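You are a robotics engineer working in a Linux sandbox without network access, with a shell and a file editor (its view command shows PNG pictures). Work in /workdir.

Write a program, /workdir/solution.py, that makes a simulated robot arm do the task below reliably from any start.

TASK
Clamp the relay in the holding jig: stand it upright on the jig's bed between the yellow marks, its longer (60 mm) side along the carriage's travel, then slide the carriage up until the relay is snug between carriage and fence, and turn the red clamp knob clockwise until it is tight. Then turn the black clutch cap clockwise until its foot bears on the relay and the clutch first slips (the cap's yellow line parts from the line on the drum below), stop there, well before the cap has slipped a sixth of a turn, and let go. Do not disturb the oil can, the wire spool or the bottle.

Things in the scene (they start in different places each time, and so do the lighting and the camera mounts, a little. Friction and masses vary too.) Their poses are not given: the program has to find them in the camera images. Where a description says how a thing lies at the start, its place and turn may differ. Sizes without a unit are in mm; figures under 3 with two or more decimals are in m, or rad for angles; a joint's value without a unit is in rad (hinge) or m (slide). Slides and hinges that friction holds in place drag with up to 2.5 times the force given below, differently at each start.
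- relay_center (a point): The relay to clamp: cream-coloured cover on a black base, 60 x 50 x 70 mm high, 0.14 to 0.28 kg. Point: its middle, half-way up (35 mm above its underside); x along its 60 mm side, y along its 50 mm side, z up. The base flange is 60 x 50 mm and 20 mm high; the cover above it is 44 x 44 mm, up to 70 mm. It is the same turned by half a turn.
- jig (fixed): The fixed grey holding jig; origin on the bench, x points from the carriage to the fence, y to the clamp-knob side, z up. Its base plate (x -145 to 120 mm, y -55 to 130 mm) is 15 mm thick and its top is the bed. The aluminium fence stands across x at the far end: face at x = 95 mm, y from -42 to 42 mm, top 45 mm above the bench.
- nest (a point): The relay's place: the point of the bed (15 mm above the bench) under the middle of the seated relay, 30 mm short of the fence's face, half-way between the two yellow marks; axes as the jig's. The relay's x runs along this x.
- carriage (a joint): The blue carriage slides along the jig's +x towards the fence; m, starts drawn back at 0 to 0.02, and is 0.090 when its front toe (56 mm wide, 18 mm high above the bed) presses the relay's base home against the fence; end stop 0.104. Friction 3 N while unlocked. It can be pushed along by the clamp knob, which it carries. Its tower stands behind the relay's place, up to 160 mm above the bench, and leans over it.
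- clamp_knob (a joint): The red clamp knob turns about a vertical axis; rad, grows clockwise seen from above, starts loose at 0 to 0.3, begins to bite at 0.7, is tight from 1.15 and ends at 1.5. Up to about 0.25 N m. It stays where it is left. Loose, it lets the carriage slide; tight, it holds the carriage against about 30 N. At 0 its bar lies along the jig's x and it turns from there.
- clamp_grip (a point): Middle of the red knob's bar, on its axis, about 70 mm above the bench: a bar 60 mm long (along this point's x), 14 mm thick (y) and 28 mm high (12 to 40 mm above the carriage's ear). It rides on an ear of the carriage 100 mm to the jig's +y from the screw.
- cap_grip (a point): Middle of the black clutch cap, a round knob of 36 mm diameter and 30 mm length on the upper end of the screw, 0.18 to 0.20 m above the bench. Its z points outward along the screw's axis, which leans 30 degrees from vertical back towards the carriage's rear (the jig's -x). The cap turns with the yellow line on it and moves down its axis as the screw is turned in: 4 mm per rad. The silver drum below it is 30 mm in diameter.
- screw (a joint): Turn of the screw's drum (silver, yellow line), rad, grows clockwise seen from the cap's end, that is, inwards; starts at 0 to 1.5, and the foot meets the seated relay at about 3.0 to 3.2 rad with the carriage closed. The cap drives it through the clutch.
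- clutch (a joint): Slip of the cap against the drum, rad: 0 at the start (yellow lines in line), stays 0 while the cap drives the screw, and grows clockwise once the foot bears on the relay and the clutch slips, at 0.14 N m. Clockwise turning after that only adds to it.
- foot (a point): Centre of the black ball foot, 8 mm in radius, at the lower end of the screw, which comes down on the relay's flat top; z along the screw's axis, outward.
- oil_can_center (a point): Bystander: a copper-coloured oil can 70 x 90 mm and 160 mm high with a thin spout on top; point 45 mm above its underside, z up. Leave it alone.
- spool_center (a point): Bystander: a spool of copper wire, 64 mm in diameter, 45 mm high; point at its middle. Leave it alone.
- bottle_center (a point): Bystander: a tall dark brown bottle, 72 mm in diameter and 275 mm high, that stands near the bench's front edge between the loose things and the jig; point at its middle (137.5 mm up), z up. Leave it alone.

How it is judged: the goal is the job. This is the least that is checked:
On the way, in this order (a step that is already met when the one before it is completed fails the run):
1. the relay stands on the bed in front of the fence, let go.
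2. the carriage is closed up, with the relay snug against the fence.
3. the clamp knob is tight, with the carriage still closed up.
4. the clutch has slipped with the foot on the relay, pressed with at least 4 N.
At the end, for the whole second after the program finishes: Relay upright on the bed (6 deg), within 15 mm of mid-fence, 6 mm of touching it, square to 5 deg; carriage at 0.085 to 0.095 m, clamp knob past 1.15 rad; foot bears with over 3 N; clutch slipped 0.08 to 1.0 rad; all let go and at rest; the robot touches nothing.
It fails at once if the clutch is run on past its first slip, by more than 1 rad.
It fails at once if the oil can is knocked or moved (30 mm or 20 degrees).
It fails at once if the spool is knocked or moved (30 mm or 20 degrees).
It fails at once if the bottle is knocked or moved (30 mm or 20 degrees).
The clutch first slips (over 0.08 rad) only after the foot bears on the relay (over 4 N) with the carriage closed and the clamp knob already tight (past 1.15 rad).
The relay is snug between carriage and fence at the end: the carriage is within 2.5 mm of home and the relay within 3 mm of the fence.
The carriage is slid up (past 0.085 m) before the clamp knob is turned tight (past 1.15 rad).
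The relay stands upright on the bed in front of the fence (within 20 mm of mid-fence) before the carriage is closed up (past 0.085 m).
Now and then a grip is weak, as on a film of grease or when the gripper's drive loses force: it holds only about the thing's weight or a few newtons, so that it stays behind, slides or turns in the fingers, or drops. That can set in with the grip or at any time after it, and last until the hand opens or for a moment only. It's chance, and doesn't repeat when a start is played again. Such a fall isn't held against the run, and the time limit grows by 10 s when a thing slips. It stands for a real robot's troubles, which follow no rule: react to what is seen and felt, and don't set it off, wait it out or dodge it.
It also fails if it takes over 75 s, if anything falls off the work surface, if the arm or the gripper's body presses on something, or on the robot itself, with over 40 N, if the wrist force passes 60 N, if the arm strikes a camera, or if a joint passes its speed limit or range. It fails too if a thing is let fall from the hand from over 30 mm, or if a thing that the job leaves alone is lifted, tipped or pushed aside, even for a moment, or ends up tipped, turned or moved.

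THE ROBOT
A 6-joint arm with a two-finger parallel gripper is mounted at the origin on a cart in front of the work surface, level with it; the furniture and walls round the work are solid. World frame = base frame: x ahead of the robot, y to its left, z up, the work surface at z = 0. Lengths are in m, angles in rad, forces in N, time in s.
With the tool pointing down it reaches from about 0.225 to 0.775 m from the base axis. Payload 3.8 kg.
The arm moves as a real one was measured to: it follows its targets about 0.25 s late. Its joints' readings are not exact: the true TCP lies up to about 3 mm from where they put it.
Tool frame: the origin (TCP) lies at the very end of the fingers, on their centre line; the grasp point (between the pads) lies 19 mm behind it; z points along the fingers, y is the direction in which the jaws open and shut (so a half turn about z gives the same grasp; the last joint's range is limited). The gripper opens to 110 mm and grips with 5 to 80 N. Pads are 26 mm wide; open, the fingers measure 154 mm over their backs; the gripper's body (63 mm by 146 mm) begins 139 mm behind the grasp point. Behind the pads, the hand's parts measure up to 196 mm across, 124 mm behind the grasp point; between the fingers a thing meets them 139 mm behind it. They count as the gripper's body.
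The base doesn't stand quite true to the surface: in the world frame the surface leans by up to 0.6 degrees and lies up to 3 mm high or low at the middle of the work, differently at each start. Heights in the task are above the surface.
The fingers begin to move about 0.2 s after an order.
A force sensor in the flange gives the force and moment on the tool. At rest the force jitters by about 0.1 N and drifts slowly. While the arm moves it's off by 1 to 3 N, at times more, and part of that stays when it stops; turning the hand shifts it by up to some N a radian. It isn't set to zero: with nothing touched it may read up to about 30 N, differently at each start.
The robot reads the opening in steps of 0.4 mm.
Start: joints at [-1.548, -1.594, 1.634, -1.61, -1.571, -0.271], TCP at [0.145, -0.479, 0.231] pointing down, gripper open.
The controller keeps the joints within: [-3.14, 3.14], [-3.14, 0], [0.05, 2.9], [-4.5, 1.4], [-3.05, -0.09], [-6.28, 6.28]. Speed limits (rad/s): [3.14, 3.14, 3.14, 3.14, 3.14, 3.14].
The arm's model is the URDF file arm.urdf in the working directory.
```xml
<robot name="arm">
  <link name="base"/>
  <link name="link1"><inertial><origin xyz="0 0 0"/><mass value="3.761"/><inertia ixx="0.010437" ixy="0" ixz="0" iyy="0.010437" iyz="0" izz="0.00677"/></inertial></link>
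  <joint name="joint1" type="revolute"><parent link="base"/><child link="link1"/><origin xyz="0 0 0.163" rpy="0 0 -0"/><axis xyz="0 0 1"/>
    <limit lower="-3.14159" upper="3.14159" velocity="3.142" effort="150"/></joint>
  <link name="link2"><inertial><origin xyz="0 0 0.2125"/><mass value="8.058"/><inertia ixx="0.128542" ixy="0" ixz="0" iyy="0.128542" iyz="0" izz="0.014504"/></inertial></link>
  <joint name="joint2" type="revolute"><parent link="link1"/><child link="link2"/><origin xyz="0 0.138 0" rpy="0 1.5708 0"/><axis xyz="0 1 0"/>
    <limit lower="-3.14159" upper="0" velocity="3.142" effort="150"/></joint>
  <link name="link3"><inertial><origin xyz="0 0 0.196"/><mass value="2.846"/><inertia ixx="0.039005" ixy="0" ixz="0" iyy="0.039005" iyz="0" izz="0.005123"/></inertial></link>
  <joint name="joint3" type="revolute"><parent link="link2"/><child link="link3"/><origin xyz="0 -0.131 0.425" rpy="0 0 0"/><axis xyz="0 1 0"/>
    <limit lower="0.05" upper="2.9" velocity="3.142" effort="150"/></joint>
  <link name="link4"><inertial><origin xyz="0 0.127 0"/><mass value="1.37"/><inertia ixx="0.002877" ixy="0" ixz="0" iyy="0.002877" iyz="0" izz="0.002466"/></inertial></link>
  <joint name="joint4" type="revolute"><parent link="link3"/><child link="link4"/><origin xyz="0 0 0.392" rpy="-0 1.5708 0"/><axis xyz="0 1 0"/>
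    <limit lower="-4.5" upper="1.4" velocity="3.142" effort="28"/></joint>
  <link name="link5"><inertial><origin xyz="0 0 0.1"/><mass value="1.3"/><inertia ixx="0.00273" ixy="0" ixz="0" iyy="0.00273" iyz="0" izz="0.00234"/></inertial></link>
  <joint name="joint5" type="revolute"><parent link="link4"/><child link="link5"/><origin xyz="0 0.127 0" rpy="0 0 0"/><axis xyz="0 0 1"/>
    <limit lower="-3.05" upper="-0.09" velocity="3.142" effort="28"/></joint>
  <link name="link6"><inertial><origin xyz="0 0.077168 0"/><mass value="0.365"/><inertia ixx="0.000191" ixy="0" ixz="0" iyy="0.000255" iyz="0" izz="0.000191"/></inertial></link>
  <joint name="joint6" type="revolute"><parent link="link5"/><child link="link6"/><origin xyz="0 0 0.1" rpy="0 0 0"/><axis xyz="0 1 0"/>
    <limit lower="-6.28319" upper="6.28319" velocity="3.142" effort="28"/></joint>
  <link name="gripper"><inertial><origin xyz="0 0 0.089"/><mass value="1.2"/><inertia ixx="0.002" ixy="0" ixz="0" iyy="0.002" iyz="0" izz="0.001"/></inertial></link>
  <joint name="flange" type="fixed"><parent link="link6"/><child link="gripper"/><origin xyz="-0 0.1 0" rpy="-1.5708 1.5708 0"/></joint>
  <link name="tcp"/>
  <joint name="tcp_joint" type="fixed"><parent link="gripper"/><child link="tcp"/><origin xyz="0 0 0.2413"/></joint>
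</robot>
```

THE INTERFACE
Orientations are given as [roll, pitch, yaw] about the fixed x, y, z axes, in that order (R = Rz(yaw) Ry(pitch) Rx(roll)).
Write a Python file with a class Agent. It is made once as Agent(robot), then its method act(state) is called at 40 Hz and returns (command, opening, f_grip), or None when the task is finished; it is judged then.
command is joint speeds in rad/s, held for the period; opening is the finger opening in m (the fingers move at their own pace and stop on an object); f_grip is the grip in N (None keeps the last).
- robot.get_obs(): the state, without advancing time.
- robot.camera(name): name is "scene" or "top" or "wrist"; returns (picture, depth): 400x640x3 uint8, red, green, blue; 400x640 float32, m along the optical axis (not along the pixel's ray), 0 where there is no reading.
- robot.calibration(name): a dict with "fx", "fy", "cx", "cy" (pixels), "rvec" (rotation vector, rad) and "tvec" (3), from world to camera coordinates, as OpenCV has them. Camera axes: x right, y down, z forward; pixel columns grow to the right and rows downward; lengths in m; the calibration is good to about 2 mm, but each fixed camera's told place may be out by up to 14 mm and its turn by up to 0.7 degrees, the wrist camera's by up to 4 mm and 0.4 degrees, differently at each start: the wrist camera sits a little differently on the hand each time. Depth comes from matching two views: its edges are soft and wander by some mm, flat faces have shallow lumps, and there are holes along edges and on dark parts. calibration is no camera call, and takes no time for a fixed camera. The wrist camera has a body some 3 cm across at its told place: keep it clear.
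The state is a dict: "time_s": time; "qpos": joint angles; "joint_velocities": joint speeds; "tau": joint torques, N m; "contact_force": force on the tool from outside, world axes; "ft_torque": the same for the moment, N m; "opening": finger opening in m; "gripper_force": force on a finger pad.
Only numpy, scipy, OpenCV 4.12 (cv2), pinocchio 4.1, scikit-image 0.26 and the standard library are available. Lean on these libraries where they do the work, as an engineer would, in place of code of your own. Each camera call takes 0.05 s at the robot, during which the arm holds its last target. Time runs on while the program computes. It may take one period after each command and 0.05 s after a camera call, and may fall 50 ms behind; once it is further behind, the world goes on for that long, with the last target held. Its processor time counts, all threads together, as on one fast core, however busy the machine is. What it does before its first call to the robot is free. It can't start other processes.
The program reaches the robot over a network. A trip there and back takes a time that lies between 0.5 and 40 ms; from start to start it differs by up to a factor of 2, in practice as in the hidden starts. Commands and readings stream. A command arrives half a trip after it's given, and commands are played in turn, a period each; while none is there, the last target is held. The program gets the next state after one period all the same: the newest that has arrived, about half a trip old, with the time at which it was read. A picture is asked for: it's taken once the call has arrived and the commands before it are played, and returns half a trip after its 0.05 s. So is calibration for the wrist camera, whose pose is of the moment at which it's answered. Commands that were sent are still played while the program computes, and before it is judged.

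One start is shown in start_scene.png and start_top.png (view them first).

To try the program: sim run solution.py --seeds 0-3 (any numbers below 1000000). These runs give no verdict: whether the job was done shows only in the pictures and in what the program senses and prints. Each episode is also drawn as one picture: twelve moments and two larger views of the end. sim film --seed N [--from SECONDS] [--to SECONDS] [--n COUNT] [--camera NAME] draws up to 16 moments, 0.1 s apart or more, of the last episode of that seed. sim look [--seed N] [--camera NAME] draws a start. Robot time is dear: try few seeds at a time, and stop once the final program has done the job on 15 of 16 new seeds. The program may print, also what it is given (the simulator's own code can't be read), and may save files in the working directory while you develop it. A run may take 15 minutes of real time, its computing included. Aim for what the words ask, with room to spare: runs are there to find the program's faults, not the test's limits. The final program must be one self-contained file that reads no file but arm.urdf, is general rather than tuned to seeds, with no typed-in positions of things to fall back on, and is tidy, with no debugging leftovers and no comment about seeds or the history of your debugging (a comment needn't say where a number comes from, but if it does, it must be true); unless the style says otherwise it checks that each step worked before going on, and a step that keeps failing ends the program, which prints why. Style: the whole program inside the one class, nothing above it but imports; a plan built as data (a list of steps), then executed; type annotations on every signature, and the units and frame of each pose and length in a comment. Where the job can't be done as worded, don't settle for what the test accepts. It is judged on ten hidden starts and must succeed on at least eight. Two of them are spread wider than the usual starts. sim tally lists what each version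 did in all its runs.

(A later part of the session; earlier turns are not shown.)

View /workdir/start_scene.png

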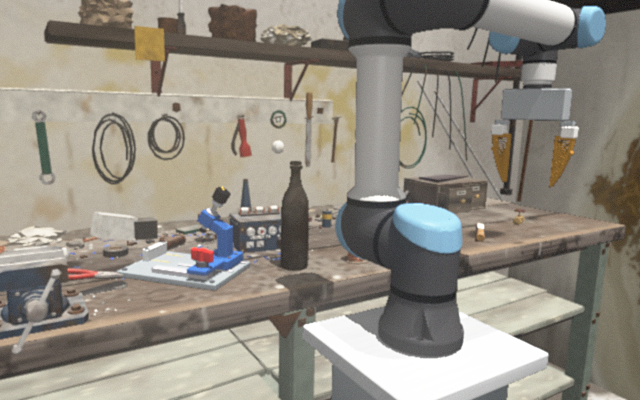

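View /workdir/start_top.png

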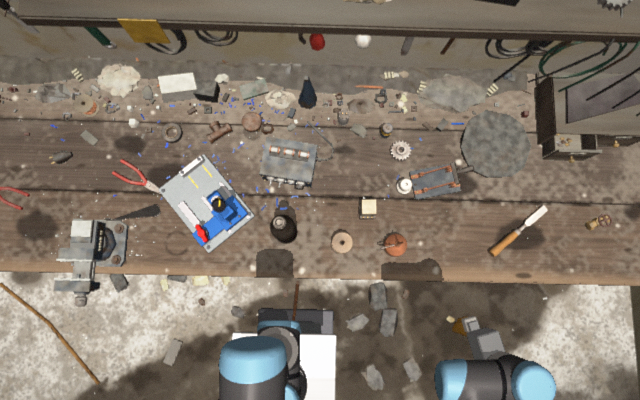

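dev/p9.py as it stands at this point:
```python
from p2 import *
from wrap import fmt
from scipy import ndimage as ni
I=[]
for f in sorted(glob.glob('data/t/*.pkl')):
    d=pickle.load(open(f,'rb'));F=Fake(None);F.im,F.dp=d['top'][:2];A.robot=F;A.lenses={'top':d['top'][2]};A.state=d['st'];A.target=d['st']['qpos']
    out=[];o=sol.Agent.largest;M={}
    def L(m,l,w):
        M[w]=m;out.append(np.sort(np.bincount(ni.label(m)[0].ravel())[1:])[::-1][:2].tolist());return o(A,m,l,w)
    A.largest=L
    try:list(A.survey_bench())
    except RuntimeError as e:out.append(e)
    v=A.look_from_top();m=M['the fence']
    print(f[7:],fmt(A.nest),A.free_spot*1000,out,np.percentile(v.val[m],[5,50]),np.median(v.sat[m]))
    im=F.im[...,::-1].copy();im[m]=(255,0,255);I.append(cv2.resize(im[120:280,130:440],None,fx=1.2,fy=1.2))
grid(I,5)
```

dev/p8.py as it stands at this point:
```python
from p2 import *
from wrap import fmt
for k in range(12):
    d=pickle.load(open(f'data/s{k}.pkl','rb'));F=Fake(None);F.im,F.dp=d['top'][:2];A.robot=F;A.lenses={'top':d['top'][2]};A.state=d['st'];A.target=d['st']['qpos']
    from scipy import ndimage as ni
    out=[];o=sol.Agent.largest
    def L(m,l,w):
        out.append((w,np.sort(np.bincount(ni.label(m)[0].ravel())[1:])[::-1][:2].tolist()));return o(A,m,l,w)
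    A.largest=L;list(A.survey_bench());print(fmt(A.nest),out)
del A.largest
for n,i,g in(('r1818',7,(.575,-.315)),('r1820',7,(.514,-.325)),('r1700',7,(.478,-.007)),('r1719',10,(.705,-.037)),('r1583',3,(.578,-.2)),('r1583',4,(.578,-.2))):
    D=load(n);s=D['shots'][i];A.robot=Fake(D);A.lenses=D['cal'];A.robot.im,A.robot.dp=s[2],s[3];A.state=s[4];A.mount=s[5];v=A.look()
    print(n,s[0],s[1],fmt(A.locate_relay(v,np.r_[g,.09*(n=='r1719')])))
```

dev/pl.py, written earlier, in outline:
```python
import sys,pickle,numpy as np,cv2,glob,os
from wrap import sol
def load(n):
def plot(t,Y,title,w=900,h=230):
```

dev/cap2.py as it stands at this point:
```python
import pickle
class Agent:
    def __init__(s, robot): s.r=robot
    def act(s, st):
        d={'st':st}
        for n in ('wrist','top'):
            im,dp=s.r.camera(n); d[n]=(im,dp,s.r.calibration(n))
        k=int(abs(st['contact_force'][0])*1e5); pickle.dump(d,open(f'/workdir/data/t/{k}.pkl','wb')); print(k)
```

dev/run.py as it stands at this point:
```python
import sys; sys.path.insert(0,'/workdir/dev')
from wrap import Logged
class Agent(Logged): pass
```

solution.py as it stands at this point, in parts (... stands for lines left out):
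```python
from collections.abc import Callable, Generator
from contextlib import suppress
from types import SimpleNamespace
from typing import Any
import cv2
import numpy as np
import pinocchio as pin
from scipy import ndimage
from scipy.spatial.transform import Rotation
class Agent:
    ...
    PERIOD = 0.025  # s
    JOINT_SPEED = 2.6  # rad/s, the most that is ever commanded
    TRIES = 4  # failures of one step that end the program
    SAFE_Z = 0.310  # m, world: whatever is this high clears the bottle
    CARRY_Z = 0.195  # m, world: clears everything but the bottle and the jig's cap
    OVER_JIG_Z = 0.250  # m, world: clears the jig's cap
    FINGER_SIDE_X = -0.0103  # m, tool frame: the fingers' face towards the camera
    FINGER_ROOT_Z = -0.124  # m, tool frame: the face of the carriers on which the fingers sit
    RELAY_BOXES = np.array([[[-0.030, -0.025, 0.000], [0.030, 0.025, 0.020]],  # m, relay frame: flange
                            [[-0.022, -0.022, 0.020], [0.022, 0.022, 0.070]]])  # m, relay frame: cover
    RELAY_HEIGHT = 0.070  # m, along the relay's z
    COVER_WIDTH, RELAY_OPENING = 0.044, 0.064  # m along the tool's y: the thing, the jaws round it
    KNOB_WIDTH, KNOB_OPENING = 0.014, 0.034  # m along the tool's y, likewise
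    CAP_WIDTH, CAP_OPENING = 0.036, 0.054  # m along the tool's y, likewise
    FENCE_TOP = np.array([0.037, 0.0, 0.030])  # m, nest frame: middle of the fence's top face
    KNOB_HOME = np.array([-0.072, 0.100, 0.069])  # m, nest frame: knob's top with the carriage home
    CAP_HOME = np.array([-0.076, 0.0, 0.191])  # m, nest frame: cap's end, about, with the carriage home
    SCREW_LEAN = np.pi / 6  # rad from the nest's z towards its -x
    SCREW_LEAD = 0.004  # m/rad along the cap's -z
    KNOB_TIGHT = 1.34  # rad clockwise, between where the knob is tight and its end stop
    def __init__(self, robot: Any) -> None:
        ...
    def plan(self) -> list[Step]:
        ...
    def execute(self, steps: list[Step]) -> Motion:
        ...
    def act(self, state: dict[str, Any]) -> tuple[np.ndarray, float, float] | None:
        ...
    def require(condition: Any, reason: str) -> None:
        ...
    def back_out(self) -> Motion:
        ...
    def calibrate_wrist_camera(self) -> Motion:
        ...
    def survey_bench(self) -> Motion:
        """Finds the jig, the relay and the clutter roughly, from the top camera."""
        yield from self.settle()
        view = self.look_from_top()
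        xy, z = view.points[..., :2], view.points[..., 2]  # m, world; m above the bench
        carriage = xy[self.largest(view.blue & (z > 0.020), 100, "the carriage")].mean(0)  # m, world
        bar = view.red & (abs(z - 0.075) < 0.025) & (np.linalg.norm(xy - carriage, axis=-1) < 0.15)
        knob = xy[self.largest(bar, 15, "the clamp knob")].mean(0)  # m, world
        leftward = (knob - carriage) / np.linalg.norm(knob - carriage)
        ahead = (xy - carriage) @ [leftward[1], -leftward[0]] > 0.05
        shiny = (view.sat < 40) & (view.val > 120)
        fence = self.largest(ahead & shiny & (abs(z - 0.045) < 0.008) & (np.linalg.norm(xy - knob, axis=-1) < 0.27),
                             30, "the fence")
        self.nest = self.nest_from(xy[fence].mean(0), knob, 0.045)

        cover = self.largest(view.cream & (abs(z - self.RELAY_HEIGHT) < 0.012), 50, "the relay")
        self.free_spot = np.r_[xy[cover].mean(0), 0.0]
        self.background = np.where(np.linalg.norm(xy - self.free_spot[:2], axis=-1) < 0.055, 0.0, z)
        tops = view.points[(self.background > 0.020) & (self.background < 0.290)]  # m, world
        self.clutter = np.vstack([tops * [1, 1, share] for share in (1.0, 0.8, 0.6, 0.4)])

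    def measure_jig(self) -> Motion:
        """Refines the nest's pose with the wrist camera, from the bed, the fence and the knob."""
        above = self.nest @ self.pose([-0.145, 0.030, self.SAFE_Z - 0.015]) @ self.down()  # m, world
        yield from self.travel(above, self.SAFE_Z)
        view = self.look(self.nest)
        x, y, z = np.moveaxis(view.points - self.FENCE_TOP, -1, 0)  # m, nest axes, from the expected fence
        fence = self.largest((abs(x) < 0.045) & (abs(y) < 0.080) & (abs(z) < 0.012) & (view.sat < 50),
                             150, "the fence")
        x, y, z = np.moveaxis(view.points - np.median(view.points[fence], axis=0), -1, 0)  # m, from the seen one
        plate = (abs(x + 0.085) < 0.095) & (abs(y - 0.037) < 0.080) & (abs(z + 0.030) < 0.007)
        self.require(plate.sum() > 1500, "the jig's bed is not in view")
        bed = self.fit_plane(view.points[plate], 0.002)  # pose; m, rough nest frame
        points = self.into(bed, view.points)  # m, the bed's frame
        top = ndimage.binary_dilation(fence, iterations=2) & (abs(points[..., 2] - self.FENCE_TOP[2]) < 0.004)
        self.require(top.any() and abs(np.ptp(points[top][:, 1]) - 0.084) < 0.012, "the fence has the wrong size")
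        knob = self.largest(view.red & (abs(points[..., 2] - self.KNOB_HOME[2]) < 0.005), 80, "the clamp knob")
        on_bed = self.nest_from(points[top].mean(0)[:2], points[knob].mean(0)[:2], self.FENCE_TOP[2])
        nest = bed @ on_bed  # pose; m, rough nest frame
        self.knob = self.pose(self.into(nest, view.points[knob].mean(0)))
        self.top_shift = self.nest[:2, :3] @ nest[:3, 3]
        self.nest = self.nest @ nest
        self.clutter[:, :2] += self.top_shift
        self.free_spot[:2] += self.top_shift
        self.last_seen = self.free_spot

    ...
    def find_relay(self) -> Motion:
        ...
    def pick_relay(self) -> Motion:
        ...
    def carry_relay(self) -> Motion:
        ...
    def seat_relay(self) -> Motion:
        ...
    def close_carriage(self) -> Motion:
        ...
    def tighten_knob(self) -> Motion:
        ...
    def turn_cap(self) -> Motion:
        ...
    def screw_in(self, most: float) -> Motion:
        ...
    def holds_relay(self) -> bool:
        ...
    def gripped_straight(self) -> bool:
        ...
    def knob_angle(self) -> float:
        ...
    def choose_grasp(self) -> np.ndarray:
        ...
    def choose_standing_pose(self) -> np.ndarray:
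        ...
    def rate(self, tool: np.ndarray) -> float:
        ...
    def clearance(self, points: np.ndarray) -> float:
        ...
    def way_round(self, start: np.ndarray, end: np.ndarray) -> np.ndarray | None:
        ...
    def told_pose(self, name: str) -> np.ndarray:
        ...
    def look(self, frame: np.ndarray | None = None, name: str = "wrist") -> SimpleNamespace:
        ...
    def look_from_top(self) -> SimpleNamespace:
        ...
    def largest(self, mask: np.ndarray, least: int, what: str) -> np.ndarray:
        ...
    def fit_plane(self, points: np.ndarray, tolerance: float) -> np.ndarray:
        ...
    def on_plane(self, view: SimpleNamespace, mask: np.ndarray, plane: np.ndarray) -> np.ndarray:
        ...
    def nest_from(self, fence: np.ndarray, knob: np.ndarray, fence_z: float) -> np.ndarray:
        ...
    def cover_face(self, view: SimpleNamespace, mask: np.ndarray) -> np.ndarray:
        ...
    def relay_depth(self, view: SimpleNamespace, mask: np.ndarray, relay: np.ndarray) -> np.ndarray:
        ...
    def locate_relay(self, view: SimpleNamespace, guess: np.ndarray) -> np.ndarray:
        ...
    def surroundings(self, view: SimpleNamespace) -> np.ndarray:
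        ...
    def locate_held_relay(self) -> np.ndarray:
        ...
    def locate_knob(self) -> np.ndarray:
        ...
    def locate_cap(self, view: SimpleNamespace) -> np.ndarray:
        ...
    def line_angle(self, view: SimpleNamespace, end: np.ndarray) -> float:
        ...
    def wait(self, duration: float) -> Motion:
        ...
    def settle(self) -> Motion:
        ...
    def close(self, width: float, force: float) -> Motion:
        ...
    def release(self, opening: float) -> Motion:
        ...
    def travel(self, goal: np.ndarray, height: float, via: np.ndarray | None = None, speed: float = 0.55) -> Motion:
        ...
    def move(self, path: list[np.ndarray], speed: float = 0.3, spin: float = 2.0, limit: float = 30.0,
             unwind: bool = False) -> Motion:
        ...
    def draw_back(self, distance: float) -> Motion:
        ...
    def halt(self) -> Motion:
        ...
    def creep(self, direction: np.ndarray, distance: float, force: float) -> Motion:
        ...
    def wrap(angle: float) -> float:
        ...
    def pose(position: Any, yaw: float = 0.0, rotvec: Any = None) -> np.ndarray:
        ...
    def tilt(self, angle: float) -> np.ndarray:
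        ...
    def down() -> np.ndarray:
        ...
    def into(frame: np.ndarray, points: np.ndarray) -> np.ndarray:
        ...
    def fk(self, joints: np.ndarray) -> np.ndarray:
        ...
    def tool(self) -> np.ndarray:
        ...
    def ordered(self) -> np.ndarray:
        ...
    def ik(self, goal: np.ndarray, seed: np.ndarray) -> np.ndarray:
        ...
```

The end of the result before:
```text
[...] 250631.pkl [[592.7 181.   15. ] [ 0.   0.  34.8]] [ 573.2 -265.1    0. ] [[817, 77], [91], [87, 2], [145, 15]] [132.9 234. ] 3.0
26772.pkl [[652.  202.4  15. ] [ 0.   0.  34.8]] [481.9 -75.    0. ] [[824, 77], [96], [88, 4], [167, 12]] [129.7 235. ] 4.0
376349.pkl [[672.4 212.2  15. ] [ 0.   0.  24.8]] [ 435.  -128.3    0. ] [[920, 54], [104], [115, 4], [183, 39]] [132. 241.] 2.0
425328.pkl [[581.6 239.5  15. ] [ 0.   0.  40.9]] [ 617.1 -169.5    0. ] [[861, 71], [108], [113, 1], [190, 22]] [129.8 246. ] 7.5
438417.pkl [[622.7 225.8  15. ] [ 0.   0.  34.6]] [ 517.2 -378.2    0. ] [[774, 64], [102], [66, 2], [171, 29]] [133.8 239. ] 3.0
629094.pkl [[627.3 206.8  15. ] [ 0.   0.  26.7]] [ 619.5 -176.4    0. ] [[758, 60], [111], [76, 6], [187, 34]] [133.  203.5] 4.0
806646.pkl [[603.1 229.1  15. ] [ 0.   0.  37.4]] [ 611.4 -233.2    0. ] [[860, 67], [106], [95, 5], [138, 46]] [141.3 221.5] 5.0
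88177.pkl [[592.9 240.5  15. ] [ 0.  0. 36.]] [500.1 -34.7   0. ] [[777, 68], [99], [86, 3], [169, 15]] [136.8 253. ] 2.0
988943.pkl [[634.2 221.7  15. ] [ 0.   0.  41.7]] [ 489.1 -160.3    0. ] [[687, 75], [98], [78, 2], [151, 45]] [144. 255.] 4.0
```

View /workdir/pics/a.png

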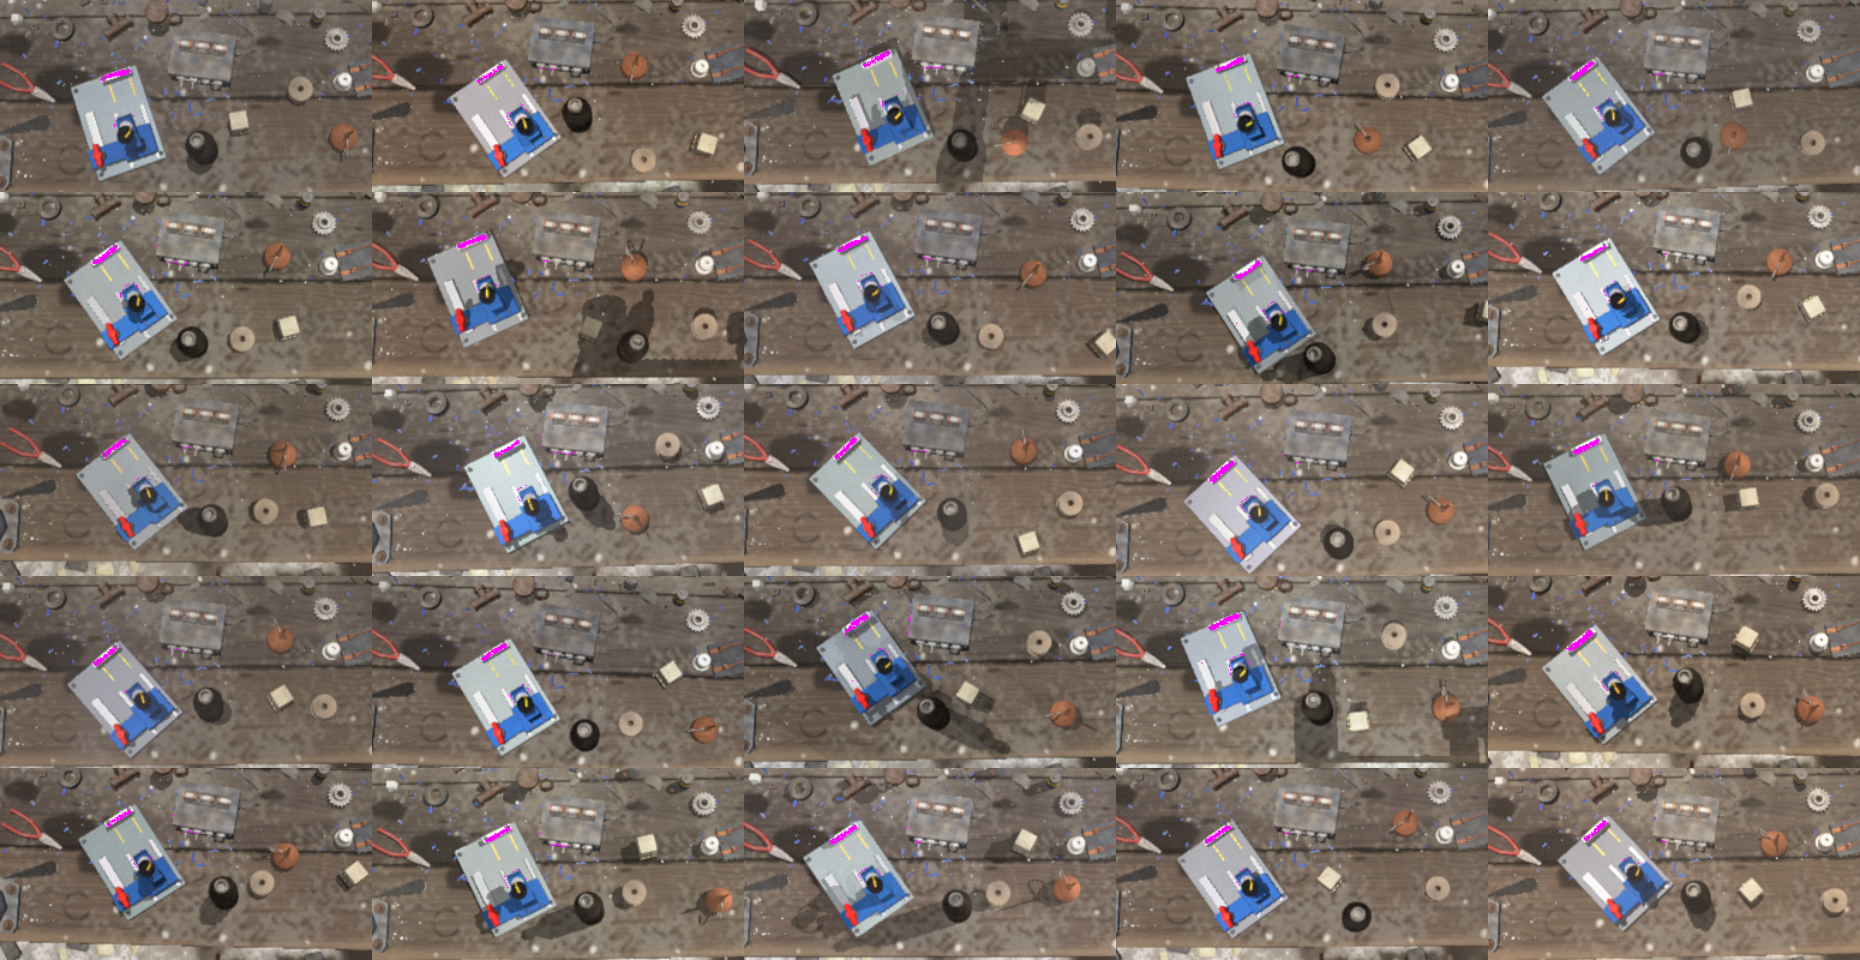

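```bash
cd /workdir; python - <<'E'
s=open('solution.py').read()
def B(a,b,new):
    global s
    i=s.index(a);j=s.index(b,i);s=s[:i]+new+s[j:]
B("        ahead = (xy - carriage)","        self.nest = self.nest_from(xy",'''        ahead = ((xy - carriage) @ [leftward[1], -leftward[0]] > 0.08) & (np.linalg.norm(xy - knob, axis=-1) < 0.27)
        ridge = (z > 0.032) & (ndimage.maximum_filter(np.nan_to_num(z), 7) < 0.060)  # no blurred edge of a taller thing
        fence = self.largest(ndimage.binary_closing(ahead & ridge & (view.sat < 45)), 40, "the fence") & (z > 0)
''')
B("        on_bed = self.nest_from","        nest = bed @",'''        middle = self.on_plane(view, ndimage.binary_fill_holes(top), bed @ self.pose([0, 0, self.FENCE_TOP[2]])).mean()
        on_bed = self.nest_from(np.r_[middle.real, middle.imag], points[knob].mean(0)[:2], self.FENCE_TOP[2])
''')
open('solution.py','w').write(s)
E
awk 'length>120{print FILENAME": "FNR}' solution.py; python dev/p9.py | cut -c1-150; python dev/p8.py | head -12 | cut -c1-150
ls -tr data/t | tr '\n' ' '; grep -rhE -A3 "^seed" /tmp/bash_jobs.*/*/stdout 2>/dev/null | grep -c 88177; sim tally | tail -15
```

```text
1009368.pkl [[608.5 202.1  15. ] [ 0.  0. 19.]] [ 508.9 -108.8    0. ] [[861, 59], [110], [131, 1], [155, 32]] [106.5 227.5] 3.0
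1023670.pkl [[576.4 146.2  15. ] [ 0.   0.  36.1]] [ 410.8 -390.3    0. ] [[773, 67], [102, 1], [128, 2], [180, 25]] [111.7 238. ] 4.0
1051747.pkl [[612.2 172.1  15. ] [ 0.   0.  24.1]] [ 502.2 -219.8    0. ] [[845, 61], [109], [122, 2], [179, 29]] [125.2 243. ] 5.0
1124756.pkl [[606.1 190.8  15. ] [ 0.   0.  25.1]] [ 431.7 -289.6    0. ] [[846, 57], [106], [127, 1], [161, 26]] [ 91.7 216. ] 3.0
114946.pkl [[600. 240.  15.] [ 0.   0.  36.4]] [ 534.4 -158.8    0. ] [[773, 69], [93], [133], [127, 15]] [112.2 230. ] 4.0
1187949.pkl [[617.2 198.3  15. ] [ 0.   0.  37.3]] [ 460.9 -256.4    0. ] [[812, 71], [101], [136, 1], [177, 42]] [115. 227.] 4.0
1199690.pkl [[636.2 258.4  15. ] [ 0.   0.  24.4]] [437.9 -45.    0. ] [[822, 58], [113], [127], [174, 26]] [133. 236.] 9.0
1271368.pkl [[624.1 248.8  15. ] [ 0.   0.  29.4]] [ 395.4 -394.7    0. ] [[790, 63], [101], [136, 1], [175, 22]] [ 96.9 202. ] 6.0
144049.pkl [[577.3 163.6  15. ] [ 0.   0.  34.3]] [ 487.8 -450.2    0. ] [[800, 61], [109], [128, 16], [201, 31]] [117. 211.] 3.0
1477141.pkl [[595.1 228.5  15. ] [ 0.   0.  34.1]] [ 479.1 -328.2    0. ] [[729, 61], [98], [107, 1], [167, 14]] [112.1 229. ] 2.0
1639233.pkl [[600.3 220.7  15. ] [ 0.   0.  38.8]] [ 437.8 -289.5    0. ] [[743, 69], [97], [124, 6], [184, 20]] [108.6 197. ] 7.0
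1836195.pkl [[617.9 177.6  15. ] [ 0.   0.  27.2]] [ 508.7 -338.5    0. ] [[815, 68], [94], [108, 11], [170, 26]] [131.  247.5] 4.0
1841552.pkl [[594.6 226.1  15. ] [ 0.   0.  45.8]] [ 373.9 -227.9    0. ] [[726, 76], [101], [118, 1], [180, 27]] [132.5 239. ] 2.0
1964481.pkl [[568.5 223.2  15. ] [ 0.   0.  42.8]] [ 576.2 -224.5    0. ] [[745, 73], [99], [148], [181, 29]] [117.  244.5] 3.0
2327243.pkl [[621.6 227.5  15. ] [ 0.   0.  28.6]] [ 512.2 -184.     0. ] [[762, 58], [106], [129, 1], [166, 34]] [136.4 230.5] 8.0
233988.pkl [[575.3 204.7  15. ] [ 0.   0.  42.3]] [ 490.  -229.6    0. ] [[769, 69], [98], [123, 1], [187, 18]] [106.6 229. ] 5.0
250631.pkl [[593.8 180.   15. ] [ 0.   0.  34.2]] [ 573.2 -265.1    0. ] [[817, 77], [91], [121, 1], [145, 15]] [115.  228.5] 3.0
26772.pkl [[650.7 203.   15. ] [ 0.   0.  35.3]] [481.9 -75.    0. ] [[824, 77], [96], [144, 3], [167, 12]] [ 93.5 223. ] 4.5
376349.pkl [[672. 212.  15.] [ 0.   0.  24.8]] [ 435.  -128.3    0. ] [[920, 54], [104], [150, 12], [183, 39]] [140. 241.] 3.0
425328.pkl [[580.7 240.6  15. ] [ 0.   0.  41.4]] [ 617.1 -169.5    0. ] [[861, 71], [108], [154, 1], [190, 22]] [113.8 231. ] 11.0
438417.pkl [[622.8 225.6  15. ] [ 0.   0.  34.5]] [ 517.2 -378.2    0. ] [[774, 64], [102], [131, 1], [171, 29]] [ 92.5 228.5] 3.0
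629094.pkl [[629.  206.4  15. ] [ 0.   0.  26.4]] [ 619.5 -176.4    0. ] [[758, 60], [111], [116, 15], [187, 34]] [137.3 219. ] 3.0
806646.pkl [[604.5 228.8  15. ] [ 0.  0. 37.]] [ 611.4 -233.2    0. ] [[860, 67], [106], [125, 5], [138, 46]] [149.7 232.5] 4.0
88177.pkl [[592.6 241.   15. ] [ 0.   0.  36.2]] [500.1 -34.7   0. ] [[777, 68], [99], [116, 1], [169, 15]] [126.7 253. ] 3.0
988943.pkl [[633.8 223.1  15. ] [ 0.   0.  42.2]] [ 489.1 -160.3    0. ] [[687, 75], [98], [126, 1], [151, 45]] [126. 251.] 5.0
[[643.5 185.8  15. ] [ 0.   0.  17.9]] [('the carriage', [785, 65]), ('the clamp knob', [115]), ('the fence', [122]), ('the relay', [169, 21])]
[[608.8 202.6  15. ] [ 0.   0.  21.3]] [('the carriage', [765, 51]), ('the clamp knob', [107]), ('the fence', [117, 1]), ('the relay', [155, 35])]
[[609.2 184.3  15. ] [ 0.   0.  34.6]] [('the carriage', [777, 71]), ('the clamp knob', [96]), ('the fence', [122, 1]), ('the relay', [168, 15])]
[[641.4 256.   15. ] [ 0.   0.  43.7]] [('the carriage', [815, 77]), ('the clamp knob', [115]), ('the fence', [136, 1]), ('the relay', [175, 61])]
[[587.6 218.2  15. ] [ 0.   0.  22.1]] [('the carriage', [866, 53]), ('the clamp knob', [109]), ('the fence', [137]), ('the relay', [182, 40])]
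[[623.4 196.1  15. ] [ 0.   0.  25.8]] [('the carriage', [757, 59]), ('the clamp knob', [101]), ('the fence', [134]), ('the relay', [178, 31])]
[[605.9 199.6  15. ] [ 0.   0.  29.1]] [('the carriage', [723, 62]), ('the clamp knob', [101]), ('the fence', [126, 1]), ('the relay', [174, 20])]
[[632.7 278.6  15. ] [ 0.   0.  25.3]] [('the carriage', [937, 54]), ('the clamp knob', [114]), ('the fence', [138, 52]), ('the relay', [197, 12])]
[[606.9 293.3  15. ] [ 0.   0.  39.6]] [('the carriage', [819, 66]), ('the clamp knob', [106]), ('the fence', [131, 9]), ('the relay', [171, 31])]
[[587.5 183.5  15. ] [ 0.   0.  23.3]] [('the carriage', [806, 50]), ('the clamp knob', [96]), ('the fence', [121, 1]), ('the relay', [164, 41])]
[[666.6 251.   15. ] [ 0.   0.  38.4]] [('the carriage', [830, 70]), ('the clamp knob', [98]), ('the fence', [118, 1]), ('the relay', [184, 30])]
[[564.2 170.5  15. ] [ 0.   0.  20.8]] [('the carriage', [738, 82]), ('the clamp knob', [108]), ('the fence', [139]), ('the relay', [173, 22])]
1836195.pkl 1187949.pkl 250631.pkl 1124756.pkl 1199690.pkl 376349.pkl 2327243.pkl 1051747.pkl 144049.pkl 1477141.pkl 1009368.pkl 1023670.pkl 1639233.pkl 806646.pkl 1271368.pkl 1964481.pkl 425328.pkl 438417.pkl 88177.pkl 26772.pkl 1841552.pkl 988943.pkl 114946.pkl 233988.pkl 629094.pkl 0
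version 1, dev/cap.py: 12 runs, on seeds 0-11; peak wrist force 0 N, highest fall 0 mm, largest shift of a thing to be left alone 0 mm
version 2, dev/ex1.py: 3 runs, on seeds 0-2; peak wrist force 2 N, highest fall 0 mm, largest shift of a thing to be left alone 0 mm
version 3, dev/run.py: 9 runs, on seeds 0-1,3-7,12-13; peak wrist force 30 N, highest fall 0 mm, largest shift of a thing to be left alone 0 mm
version 4, dev/ex2.py: 3 runs, on seeds 1-3; peak wrist force 37 N, highest fall 0 mm, largest shift of a thing to be left alone 0 mm
version 5, dev/f1.py: 1 runs, on seeds 8; peak wrist force 3 N, highest fall 136 mm, largest shift of a thing to be left alone 0 mm
version 6, dev/f2.py: 1 runs, on seeds 9; peak wrist force 24 N, highest fall 78 mm, largest shift of a thing to be left alone 0 mm
version 7, dev/f3.py: 1 runs, on seeds 10; peak wrist force 29 N, highest fall 0 mm, largest shift of a thing to be left alone 0 mm
version 8, dev/f4.py: 3 runs, on seeds 0,5,11; peak wrist force 7 N, highest fall 150 mm, largest shift of a thing to be left alone 39 mm
version 9, dev/f4.py: 2 runs, on seeds 0,11; peak wrist force 8 N, highest fall 149 mm, largest shift of a thing to be left alone 0 mm
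version 10, solution.py: 8 runs, on seeds 100-107; peak wrist force 30 N, highest fall 0 mm, largest shift of a thing to be left alone 0 mm
version 11, dev/cap2.py: 25 runs, on seeds 102,200-223; peak wrist force 0 N, highest fall 0 mm, largest shift of a thing to be left alone 0 mm
The program as it stands hasn't run.
```

```bash
cd /workdir; cat > dev/p10.py <<'E'
from pl import *
I=[]
for n in('r1817','r1818','r1820'):
    D=load(n);T=[s for s in D['shots'] if s[1]=='top']
    I+=[cv2.resize(s[2][130:280,260:480,::-1],None,fx=2.6,fy=2.6,interpolation=cv2.INTER_CUBIC) for s in T[:2]]
grid(I,2)
E
python dev/p10.py
```

View /workdir/pics/a.png

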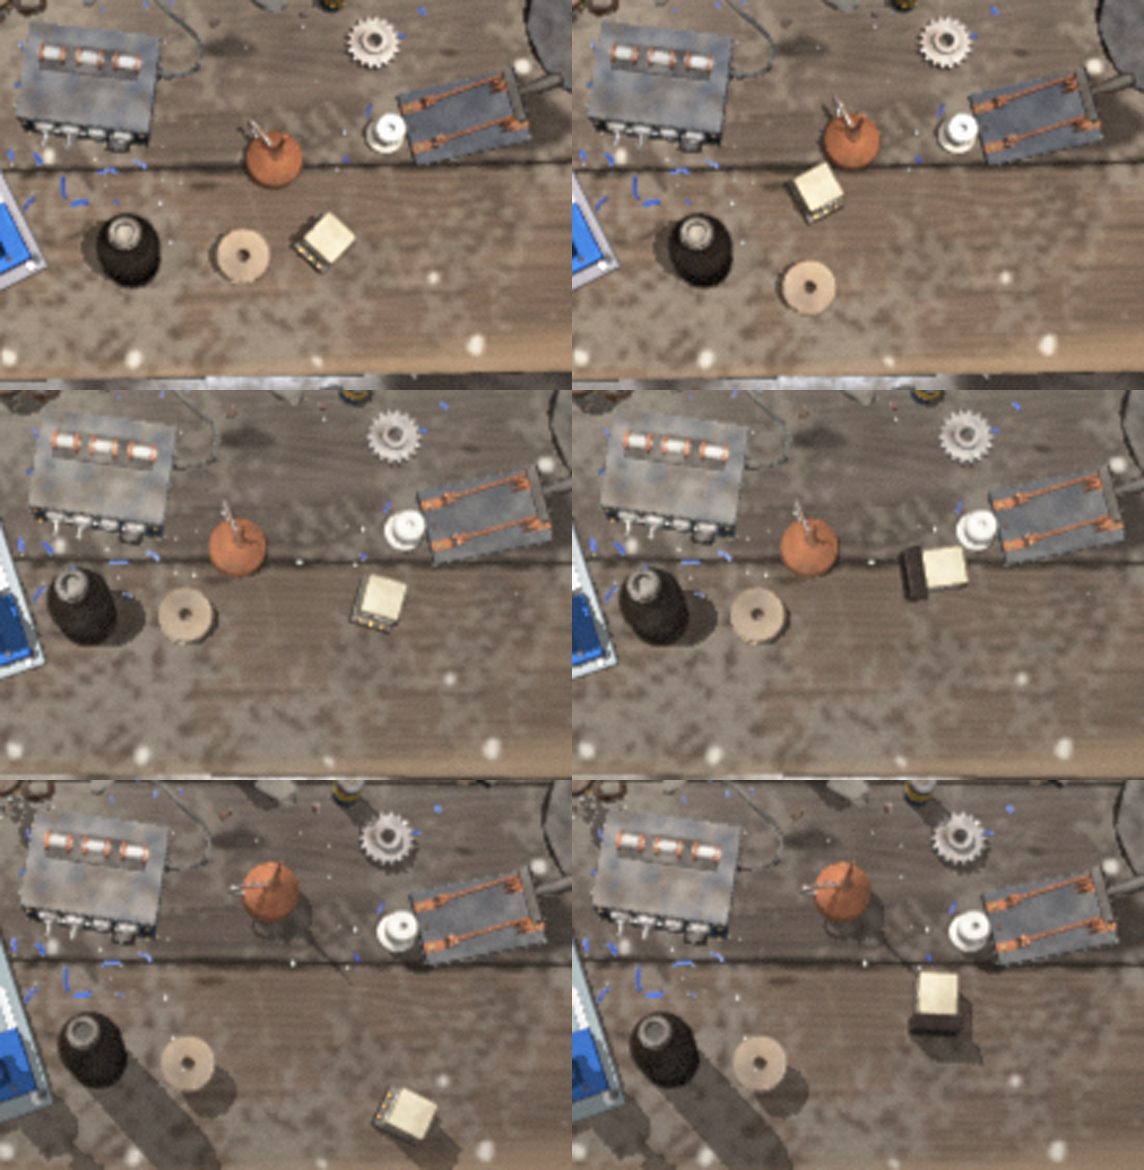

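```bash
cd /workdir; sim run dev/cap2.py --seeds 202-205,216-220 | grep -v peaks | tr -d '\n' | sed 's/seed/\n/g' | grep -E " (88177|26772|1199690|376349)" | tee /tmp/c; S=$(grep -E " (88177|26772|1199690)" /tmp/c | awk -F: '{print $1}' | tr -d ' ' | paste -sd,); echo $S; sim run dev/run.py --seeds $S | grep -vE "^    --|locate_held|line_angle|locate_cap"; sim tally | tail -2
```

```text
 203: ran (1.44 s)  printed:    1199690
 204: ran (1.47 s)  printed:    376349
 217: ran (1.47 s)  printed:    88177
 218: ran (1.46 s)  printed:    26772
203,217,218
seed 203: ran (42.93 s)
  peaks (forces smoothed over 0.04 s; joint_speed as a share of its limit): {'wrist_N': 25.59, 'joint_speed': 0.65}
  printed:
        5.2 locate_relay [[448.8 -66.2  -1.6] [  0.1  -1.1 -22.4]]
        5.2 rooms 3 50 3 -2
        5.2 grasp [[ 0.  0. 38.] [-180.    0.  -90.]]
        7.6 locate_relay [[446.5 -65.8  -1.5] [  0.1  -0.1 -21.8]]
        10.4 way_round [589. 118.]
        17.0 locate_relay [[-3.6 -0.1 -0.6] [-0.1 -0.  -0.5]]
        19.9 locate_knob [[-148.5  100.6   68. ] [  0.    0.  -12.7]]
        25.3 locate_knob [[-71.5  99.3  67.9] [  0.    0.  -12.5]]
        28.9 locate_knob [[-73.3  99.2  67.6] [  0.    0.  -76.7]]
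        37.2 screw 3.2102
    39.8 s: the relay is clamped.
    job end 39.8
    TRUTH cap angle 3.76 slip 0.37 zmin -36.3
    saved r2620_24971_11996
seed 217: ran (41.73 s)
  peaks (forces smoothed over 0.04 s; joint_speed as a share of its limit): {'wrist_N': 27.26, 'joint_speed': 0.65}
  printed:
        4.9 locate_relay [[498.8 -56.9  -1.2] [  -0.5   -0.2 -129.1]]
        4.9 rooms 15 13 56 13
        4.9 grasp [[ 0.  0. 28.] [180.   0.  -0.]]
        7.0 locate_relay [[500.  -57.9  -1.5] [-0.1  0.8 52.2]]
        9.8 way_round [576.8 112.7]
        16.3 locate_relay [[-3.4  0.5 -0.4] [0.1 0.1 0.1]]
        18.4 locate_knob [[-157.7  100.6   67.9] [ 0.   0.  -9.1]]
        24.2 locate_knob [[-70.9  99.6  68. ] [ 0.   0.  -9.1]]
        27.9 locate_knob [[-71.7  98.9  67.8] [  0.    0.  -76.6]]
        36.0 screw 2.8749
    38.6 s: the relay is clamped.
    job end 38.6
    TRUTH cap angle 3.66 slip 0.35 zmin -35.7
    saved r2621_24971_881
seed 218: ran (51.22 s)
  peaks (forces smoothed over 0.04 s; joint_speed as a share of its limit): {'wrist_N': 23.34, 'joint_speed': 0.67}
  printed:
        4.8 locate_relay [[490.6 -70.   -0.5] [  -0.1   -0.9 -120.3]]
        4.8 rooms -5 31 -5 13
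        4.8 grasp [[ 0.  0. 38.] [-180.    0.  -90.]]
        6.5 locate_relay [[491.3 -69.7  -1.5] [  -0.3   -0.2 -120.3]]
    9.3 s: 'pick relay' failed: the grip has lost its force.
        12.4 locate_relay [[491.  -69.9  -0.4] [  -0.2   -0.6 -119.8]]
        12.4 rooms -4 31 -4 15
        12.4 grasp [[ 0.  0. 38.] [-180.    0.  -90.]]
        14.2 locate_relay [[491.3 -70.1  -1.5] [  -0.1   -0.3 -119.9]]
        17.0 way_round [635.5  30.4]
        25.1 locate_relay [[-2.3 -0.  -2.3] [-0.  -0.2 -0.3]]
        28.0 locate_knob [[-144.7  101.6   67. ] [ 0.   0.  -3.3]]
        33.5 locate_knob [[-69.4 100.6  66.5] [ 0.   0.  -3.5]]
        37.2 locate_knob [[-71.4  99.6  66.5] [  0.    0.  -75.5]]
        44.9 screw 2.2860
    47.5 s: the relay is clamped.
    job end 47.5
    TRUTH cap angle 3.73 slip 0.32 zmin -35.9
    saved r2623_24989_267
seed 203 drawn, picture: /workdir/pics/film_80_203.png
seed 217 drawn, picture: /workdir/pics/film_80_217.png
seed 218 drawn, picture: /workdir/pics/film_80_218.png
3 run
version 11, dev/cap2.py: 34 runs, on seeds 102,200-223; peak wrist force 0 N, highest fall 0 mm, largest shift of a thing to be left alone 0 mm
The program as it stands hasn't run.
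```

```bash
cd /workdir; sim run solution.py --seeds 300-315 | sed 's/(forces smoothed.*limit)//'; sim tally | tail -4
```

```text
seed 300: ran (40.13 s)
  peaks : {'wrist_N': 27.99, 'joint_speed': 0.65}
  printed:
    38.8 s: the relay is clamped.
seed 301: ran (40.96 s)
  peaks : {'wrist_N': 25.88, 'joint_speed': 0.65}
  printed:
    39.6 s: the relay is clamped.
seed 302: ran (44.95 s)
  peaks : {'wrist_N': 23.68, 'joint_speed': 0.69}
  printed:
    43.6 s: the relay is clamped.
seed 303: ran (40.0 s)
  peaks : {'wrist_N': 31.66, 'joint_speed': 0.65}
  printed:
    38.7 s: the relay is clamped.
seed 304: ran (40.56 s)
  peaks : {'wrist_N': 25.14, 'joint_speed': 0.64}
  printed:
    39.2 s: the relay is clamped.
seed 305: ran (41.72 s)
  peaks : {'wrist_N': 22.63, 'joint_speed': 0.65}
  printed:
    40.4 s: the relay is clamped.
seed 306: ran (41.4 s)
  peaks : {'wrist_N': 25.83, 'joint_speed': 0.65}
  printed:
    40.1 s: the relay is clamped.
seed 307: ran (41.93 s)
  peaks : {'wrist_N': 22.88, 'joint_speed': 0.66}
  printed:
    40.6 s: the relay is clamped.
seed 308: ran (40.56 s)
  peaks : {'wrist_N': 31.22, 'joint_speed': 0.65}
  printed:
    39.2 s: the relay is clamped.
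seed 309: ran (39.92 s)
  peaks : {'wrist_N': 26.31, 'joint_speed': 0.65}
  printed:
    38.6 s: the relay is clamped.
seed 310: ran (42.76 s)
  peaks : {'wrist_N': 29.7, 'joint_speed': 0.64}
  printed:
    41.4 s: the relay is clamped.
seed 311: ran (42.75 s, 0.05 s of it while the program computed)
  peaks : {'wrist_N': 26.18, 'joint_speed': 0.68}
  printed:
    41.4 s: the relay is clamped.
seed 312: ran (41.26 s)
  peaks : {'wrist_N': 31.04, 'joint_speed': 0.64}
  printed:
    39.9 s: the relay is clamped.
seed 313: ran (40.6 s)
  peaks : {'wrist_N': 24.46, 'joint_speed': 0.64}
  printed:
    39.3 s: the relay is clamped.
seed 314: ran (40.62 s, 0.05 s of it while the program computed)
  peaks : {'wrist_N': 24.5, 'joint_speed': 0.65}
  printed:
    39.3 s: the relay is clamped.
seed 315: ran (41.23 s)
  peaks : {'wrist_N': 25.98, 'joint_speed': 0.65}
  printed:
    39.9 s: the relay is clamped.
seed 300 drawn, picture: /workdir/pics/film_96_300.png
seed 301 drawn, picture: /workdir/pics/film_96_301.png
seed 302 drawn, picture: /workdir/pics/film_96_302.png
seed 303 drawn, picture: /workdir/pics/film_96_303.png
seed 304 drawn, picture: /workdir/pics/film_96_304.png
seed 305 drawn, picture: /workdir/pics/film_96_305.png
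seed 306 drawn, picture: /workdir/pics/film_96_306.png
seed 307 drawn, picture: /workdir/pics/film_96_307.png
seed 308 drawn, picture: /workdir/pics/film_96_308.png
seed 309 drawn, picture: /workdir/pics/film_96_309.png
seed 310 drawn, picture: /workdir/pics/film_96_310.png
seed 311 drawn, picture: /workdir/pics/film_96_311.png
seed 312 drawn, picture: /workdir/pics/film_96_312.png
seed 313 drawn, picture: /workdir/pics/film_96_313.png
seed 314 drawn, picture: /workdir/pics/film_96_314.png
seed 315 drawn, picture: /workdir/pics/film_96_315.png
16 run
version 9, dev/f4.py: 2 runs, on seeds 0,11; peak wrist force 8 N, highest fall 149 mm, largest shift of a thing to be left alone 0 mm
version 10, solution.py: 8 runs, on seeds 100-107; peak wrist force 30 N, highest fall 0 mm, largest shift of a thing to be left alone 0 mm
version 11, dev/cap2.py: 34 runs, on seeds 102,200-223; peak wrist force 0 N, highest fall 0 mm, largest shift of a thing to be left alone 0 mm
version 12, solution.py as it stands: 16 runs, on seeds 300-315; peak wrist force 32 N, highest fall 0 mm, largest shift of a thing to be left alone 0 mm
```

```bash
cd /workdir; python - <<'E'
import cv2,numpy as np
I=[]
for s in range(300,316):
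    a=cv2.imread(f'pics/film_96_{s}.png');w=cv2.resize(a[760:1000,180:420],(260,260),interpolation=cv2.INTER_CUBIC);t=cv2.resize(a[830:970,740:880],(220,260*220//260),interpolation=cv2.INTER_CUBIC)
    t=np.vstack([t,np.zeros((40,220,3),'u1')]);c=np.clip(np.hstack([w,t])*1.5,0,255).astype('u1');cv2.putText(c,str(s),(270,248),0,.7,(255,255,255),2);I.append(c)
cv2.imwrite('pics/a.png',np.vstack([np.hstack(I[i:i+4]) for i in range(0,16,4)]))
import ast
t=ast.parse(open('solution.py').read())
print([type(n).__name__ for n in t.body],[f.name for f in ast.walk(t) if isinstance(f,ast.FunctionDef) and (f.returns is None or any(a.annotation is None for a in f.args.args if a.arg!='self'))])
E
grep -nE "lambda|note|seed[s ]|debug|open\(" solution.py; wc -l solution.py
```

View /workdir/pics/a.png

```text
['ImportFrom', 'ImportFrom', 'ImportFrom', 'ImportFrom', 'Import', 'Import', 'Import', 'ImportFrom', 'ImportFrom', 'ClassDef'] []
766 solution.py
```

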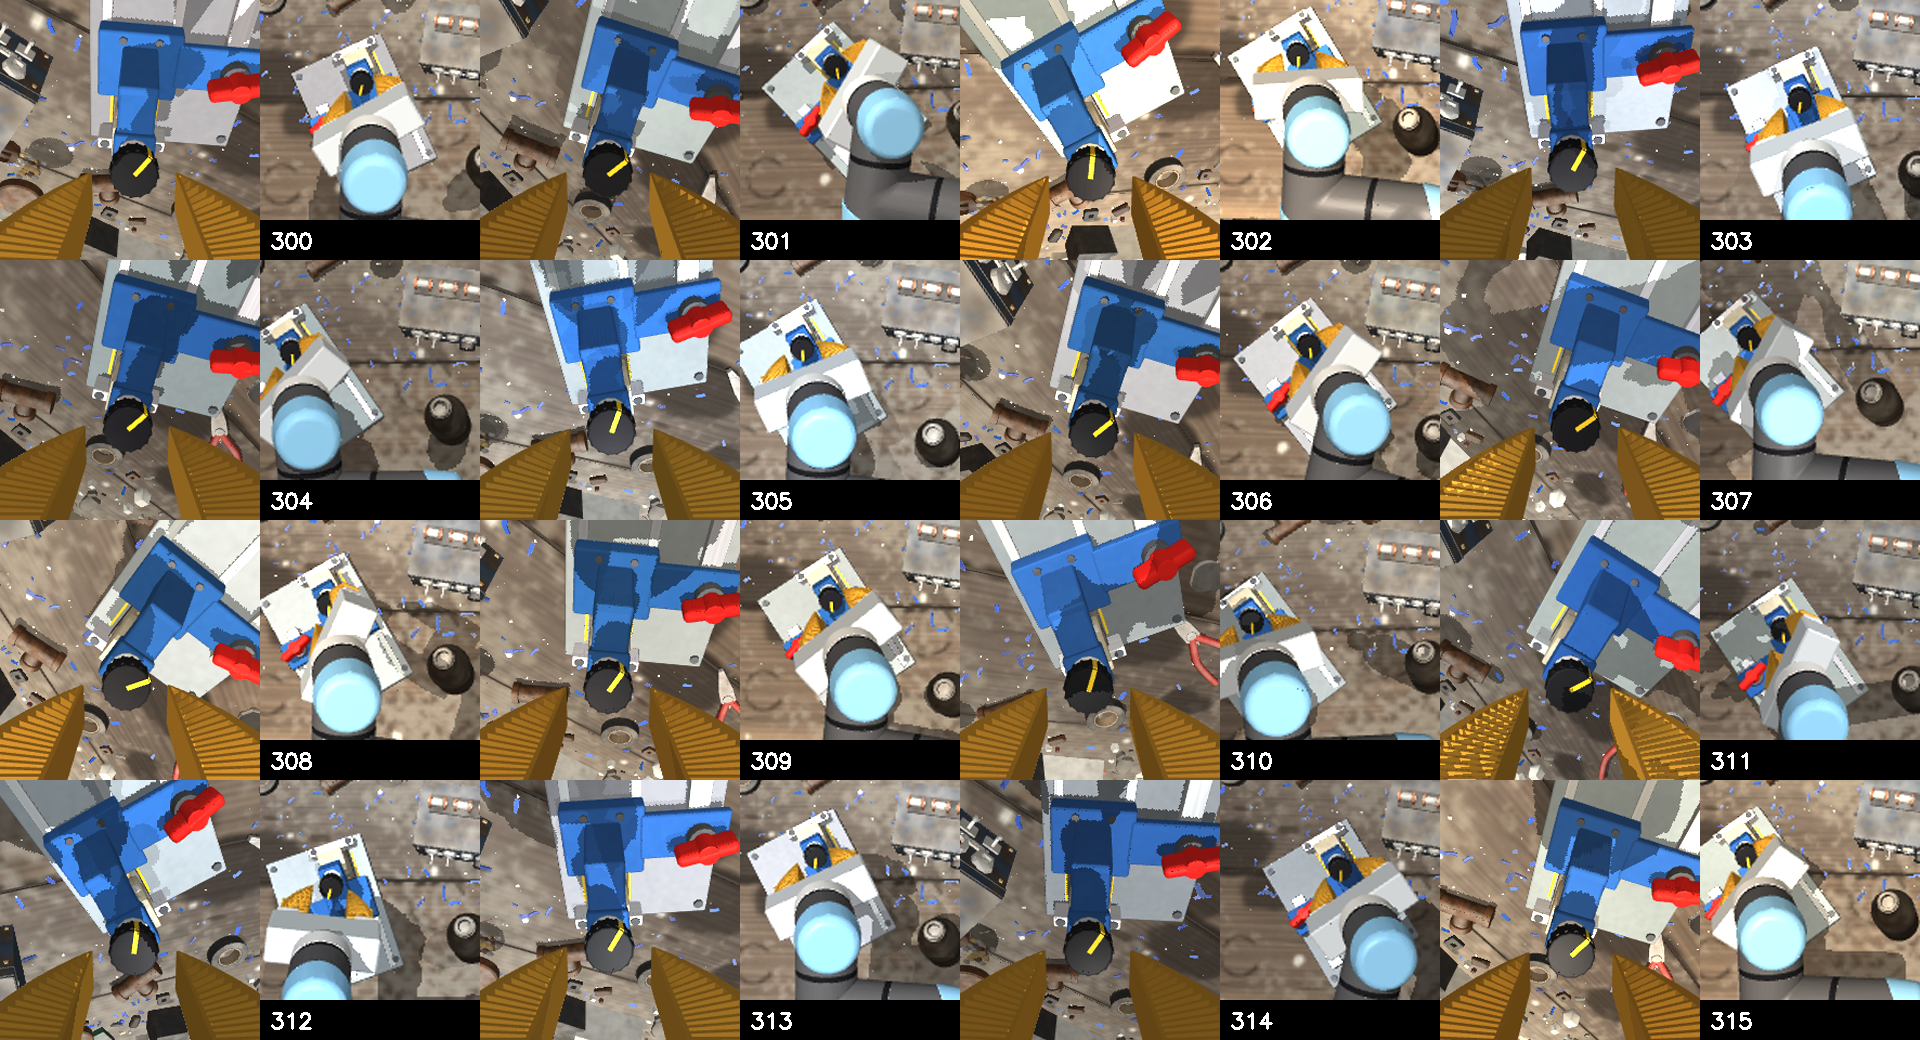

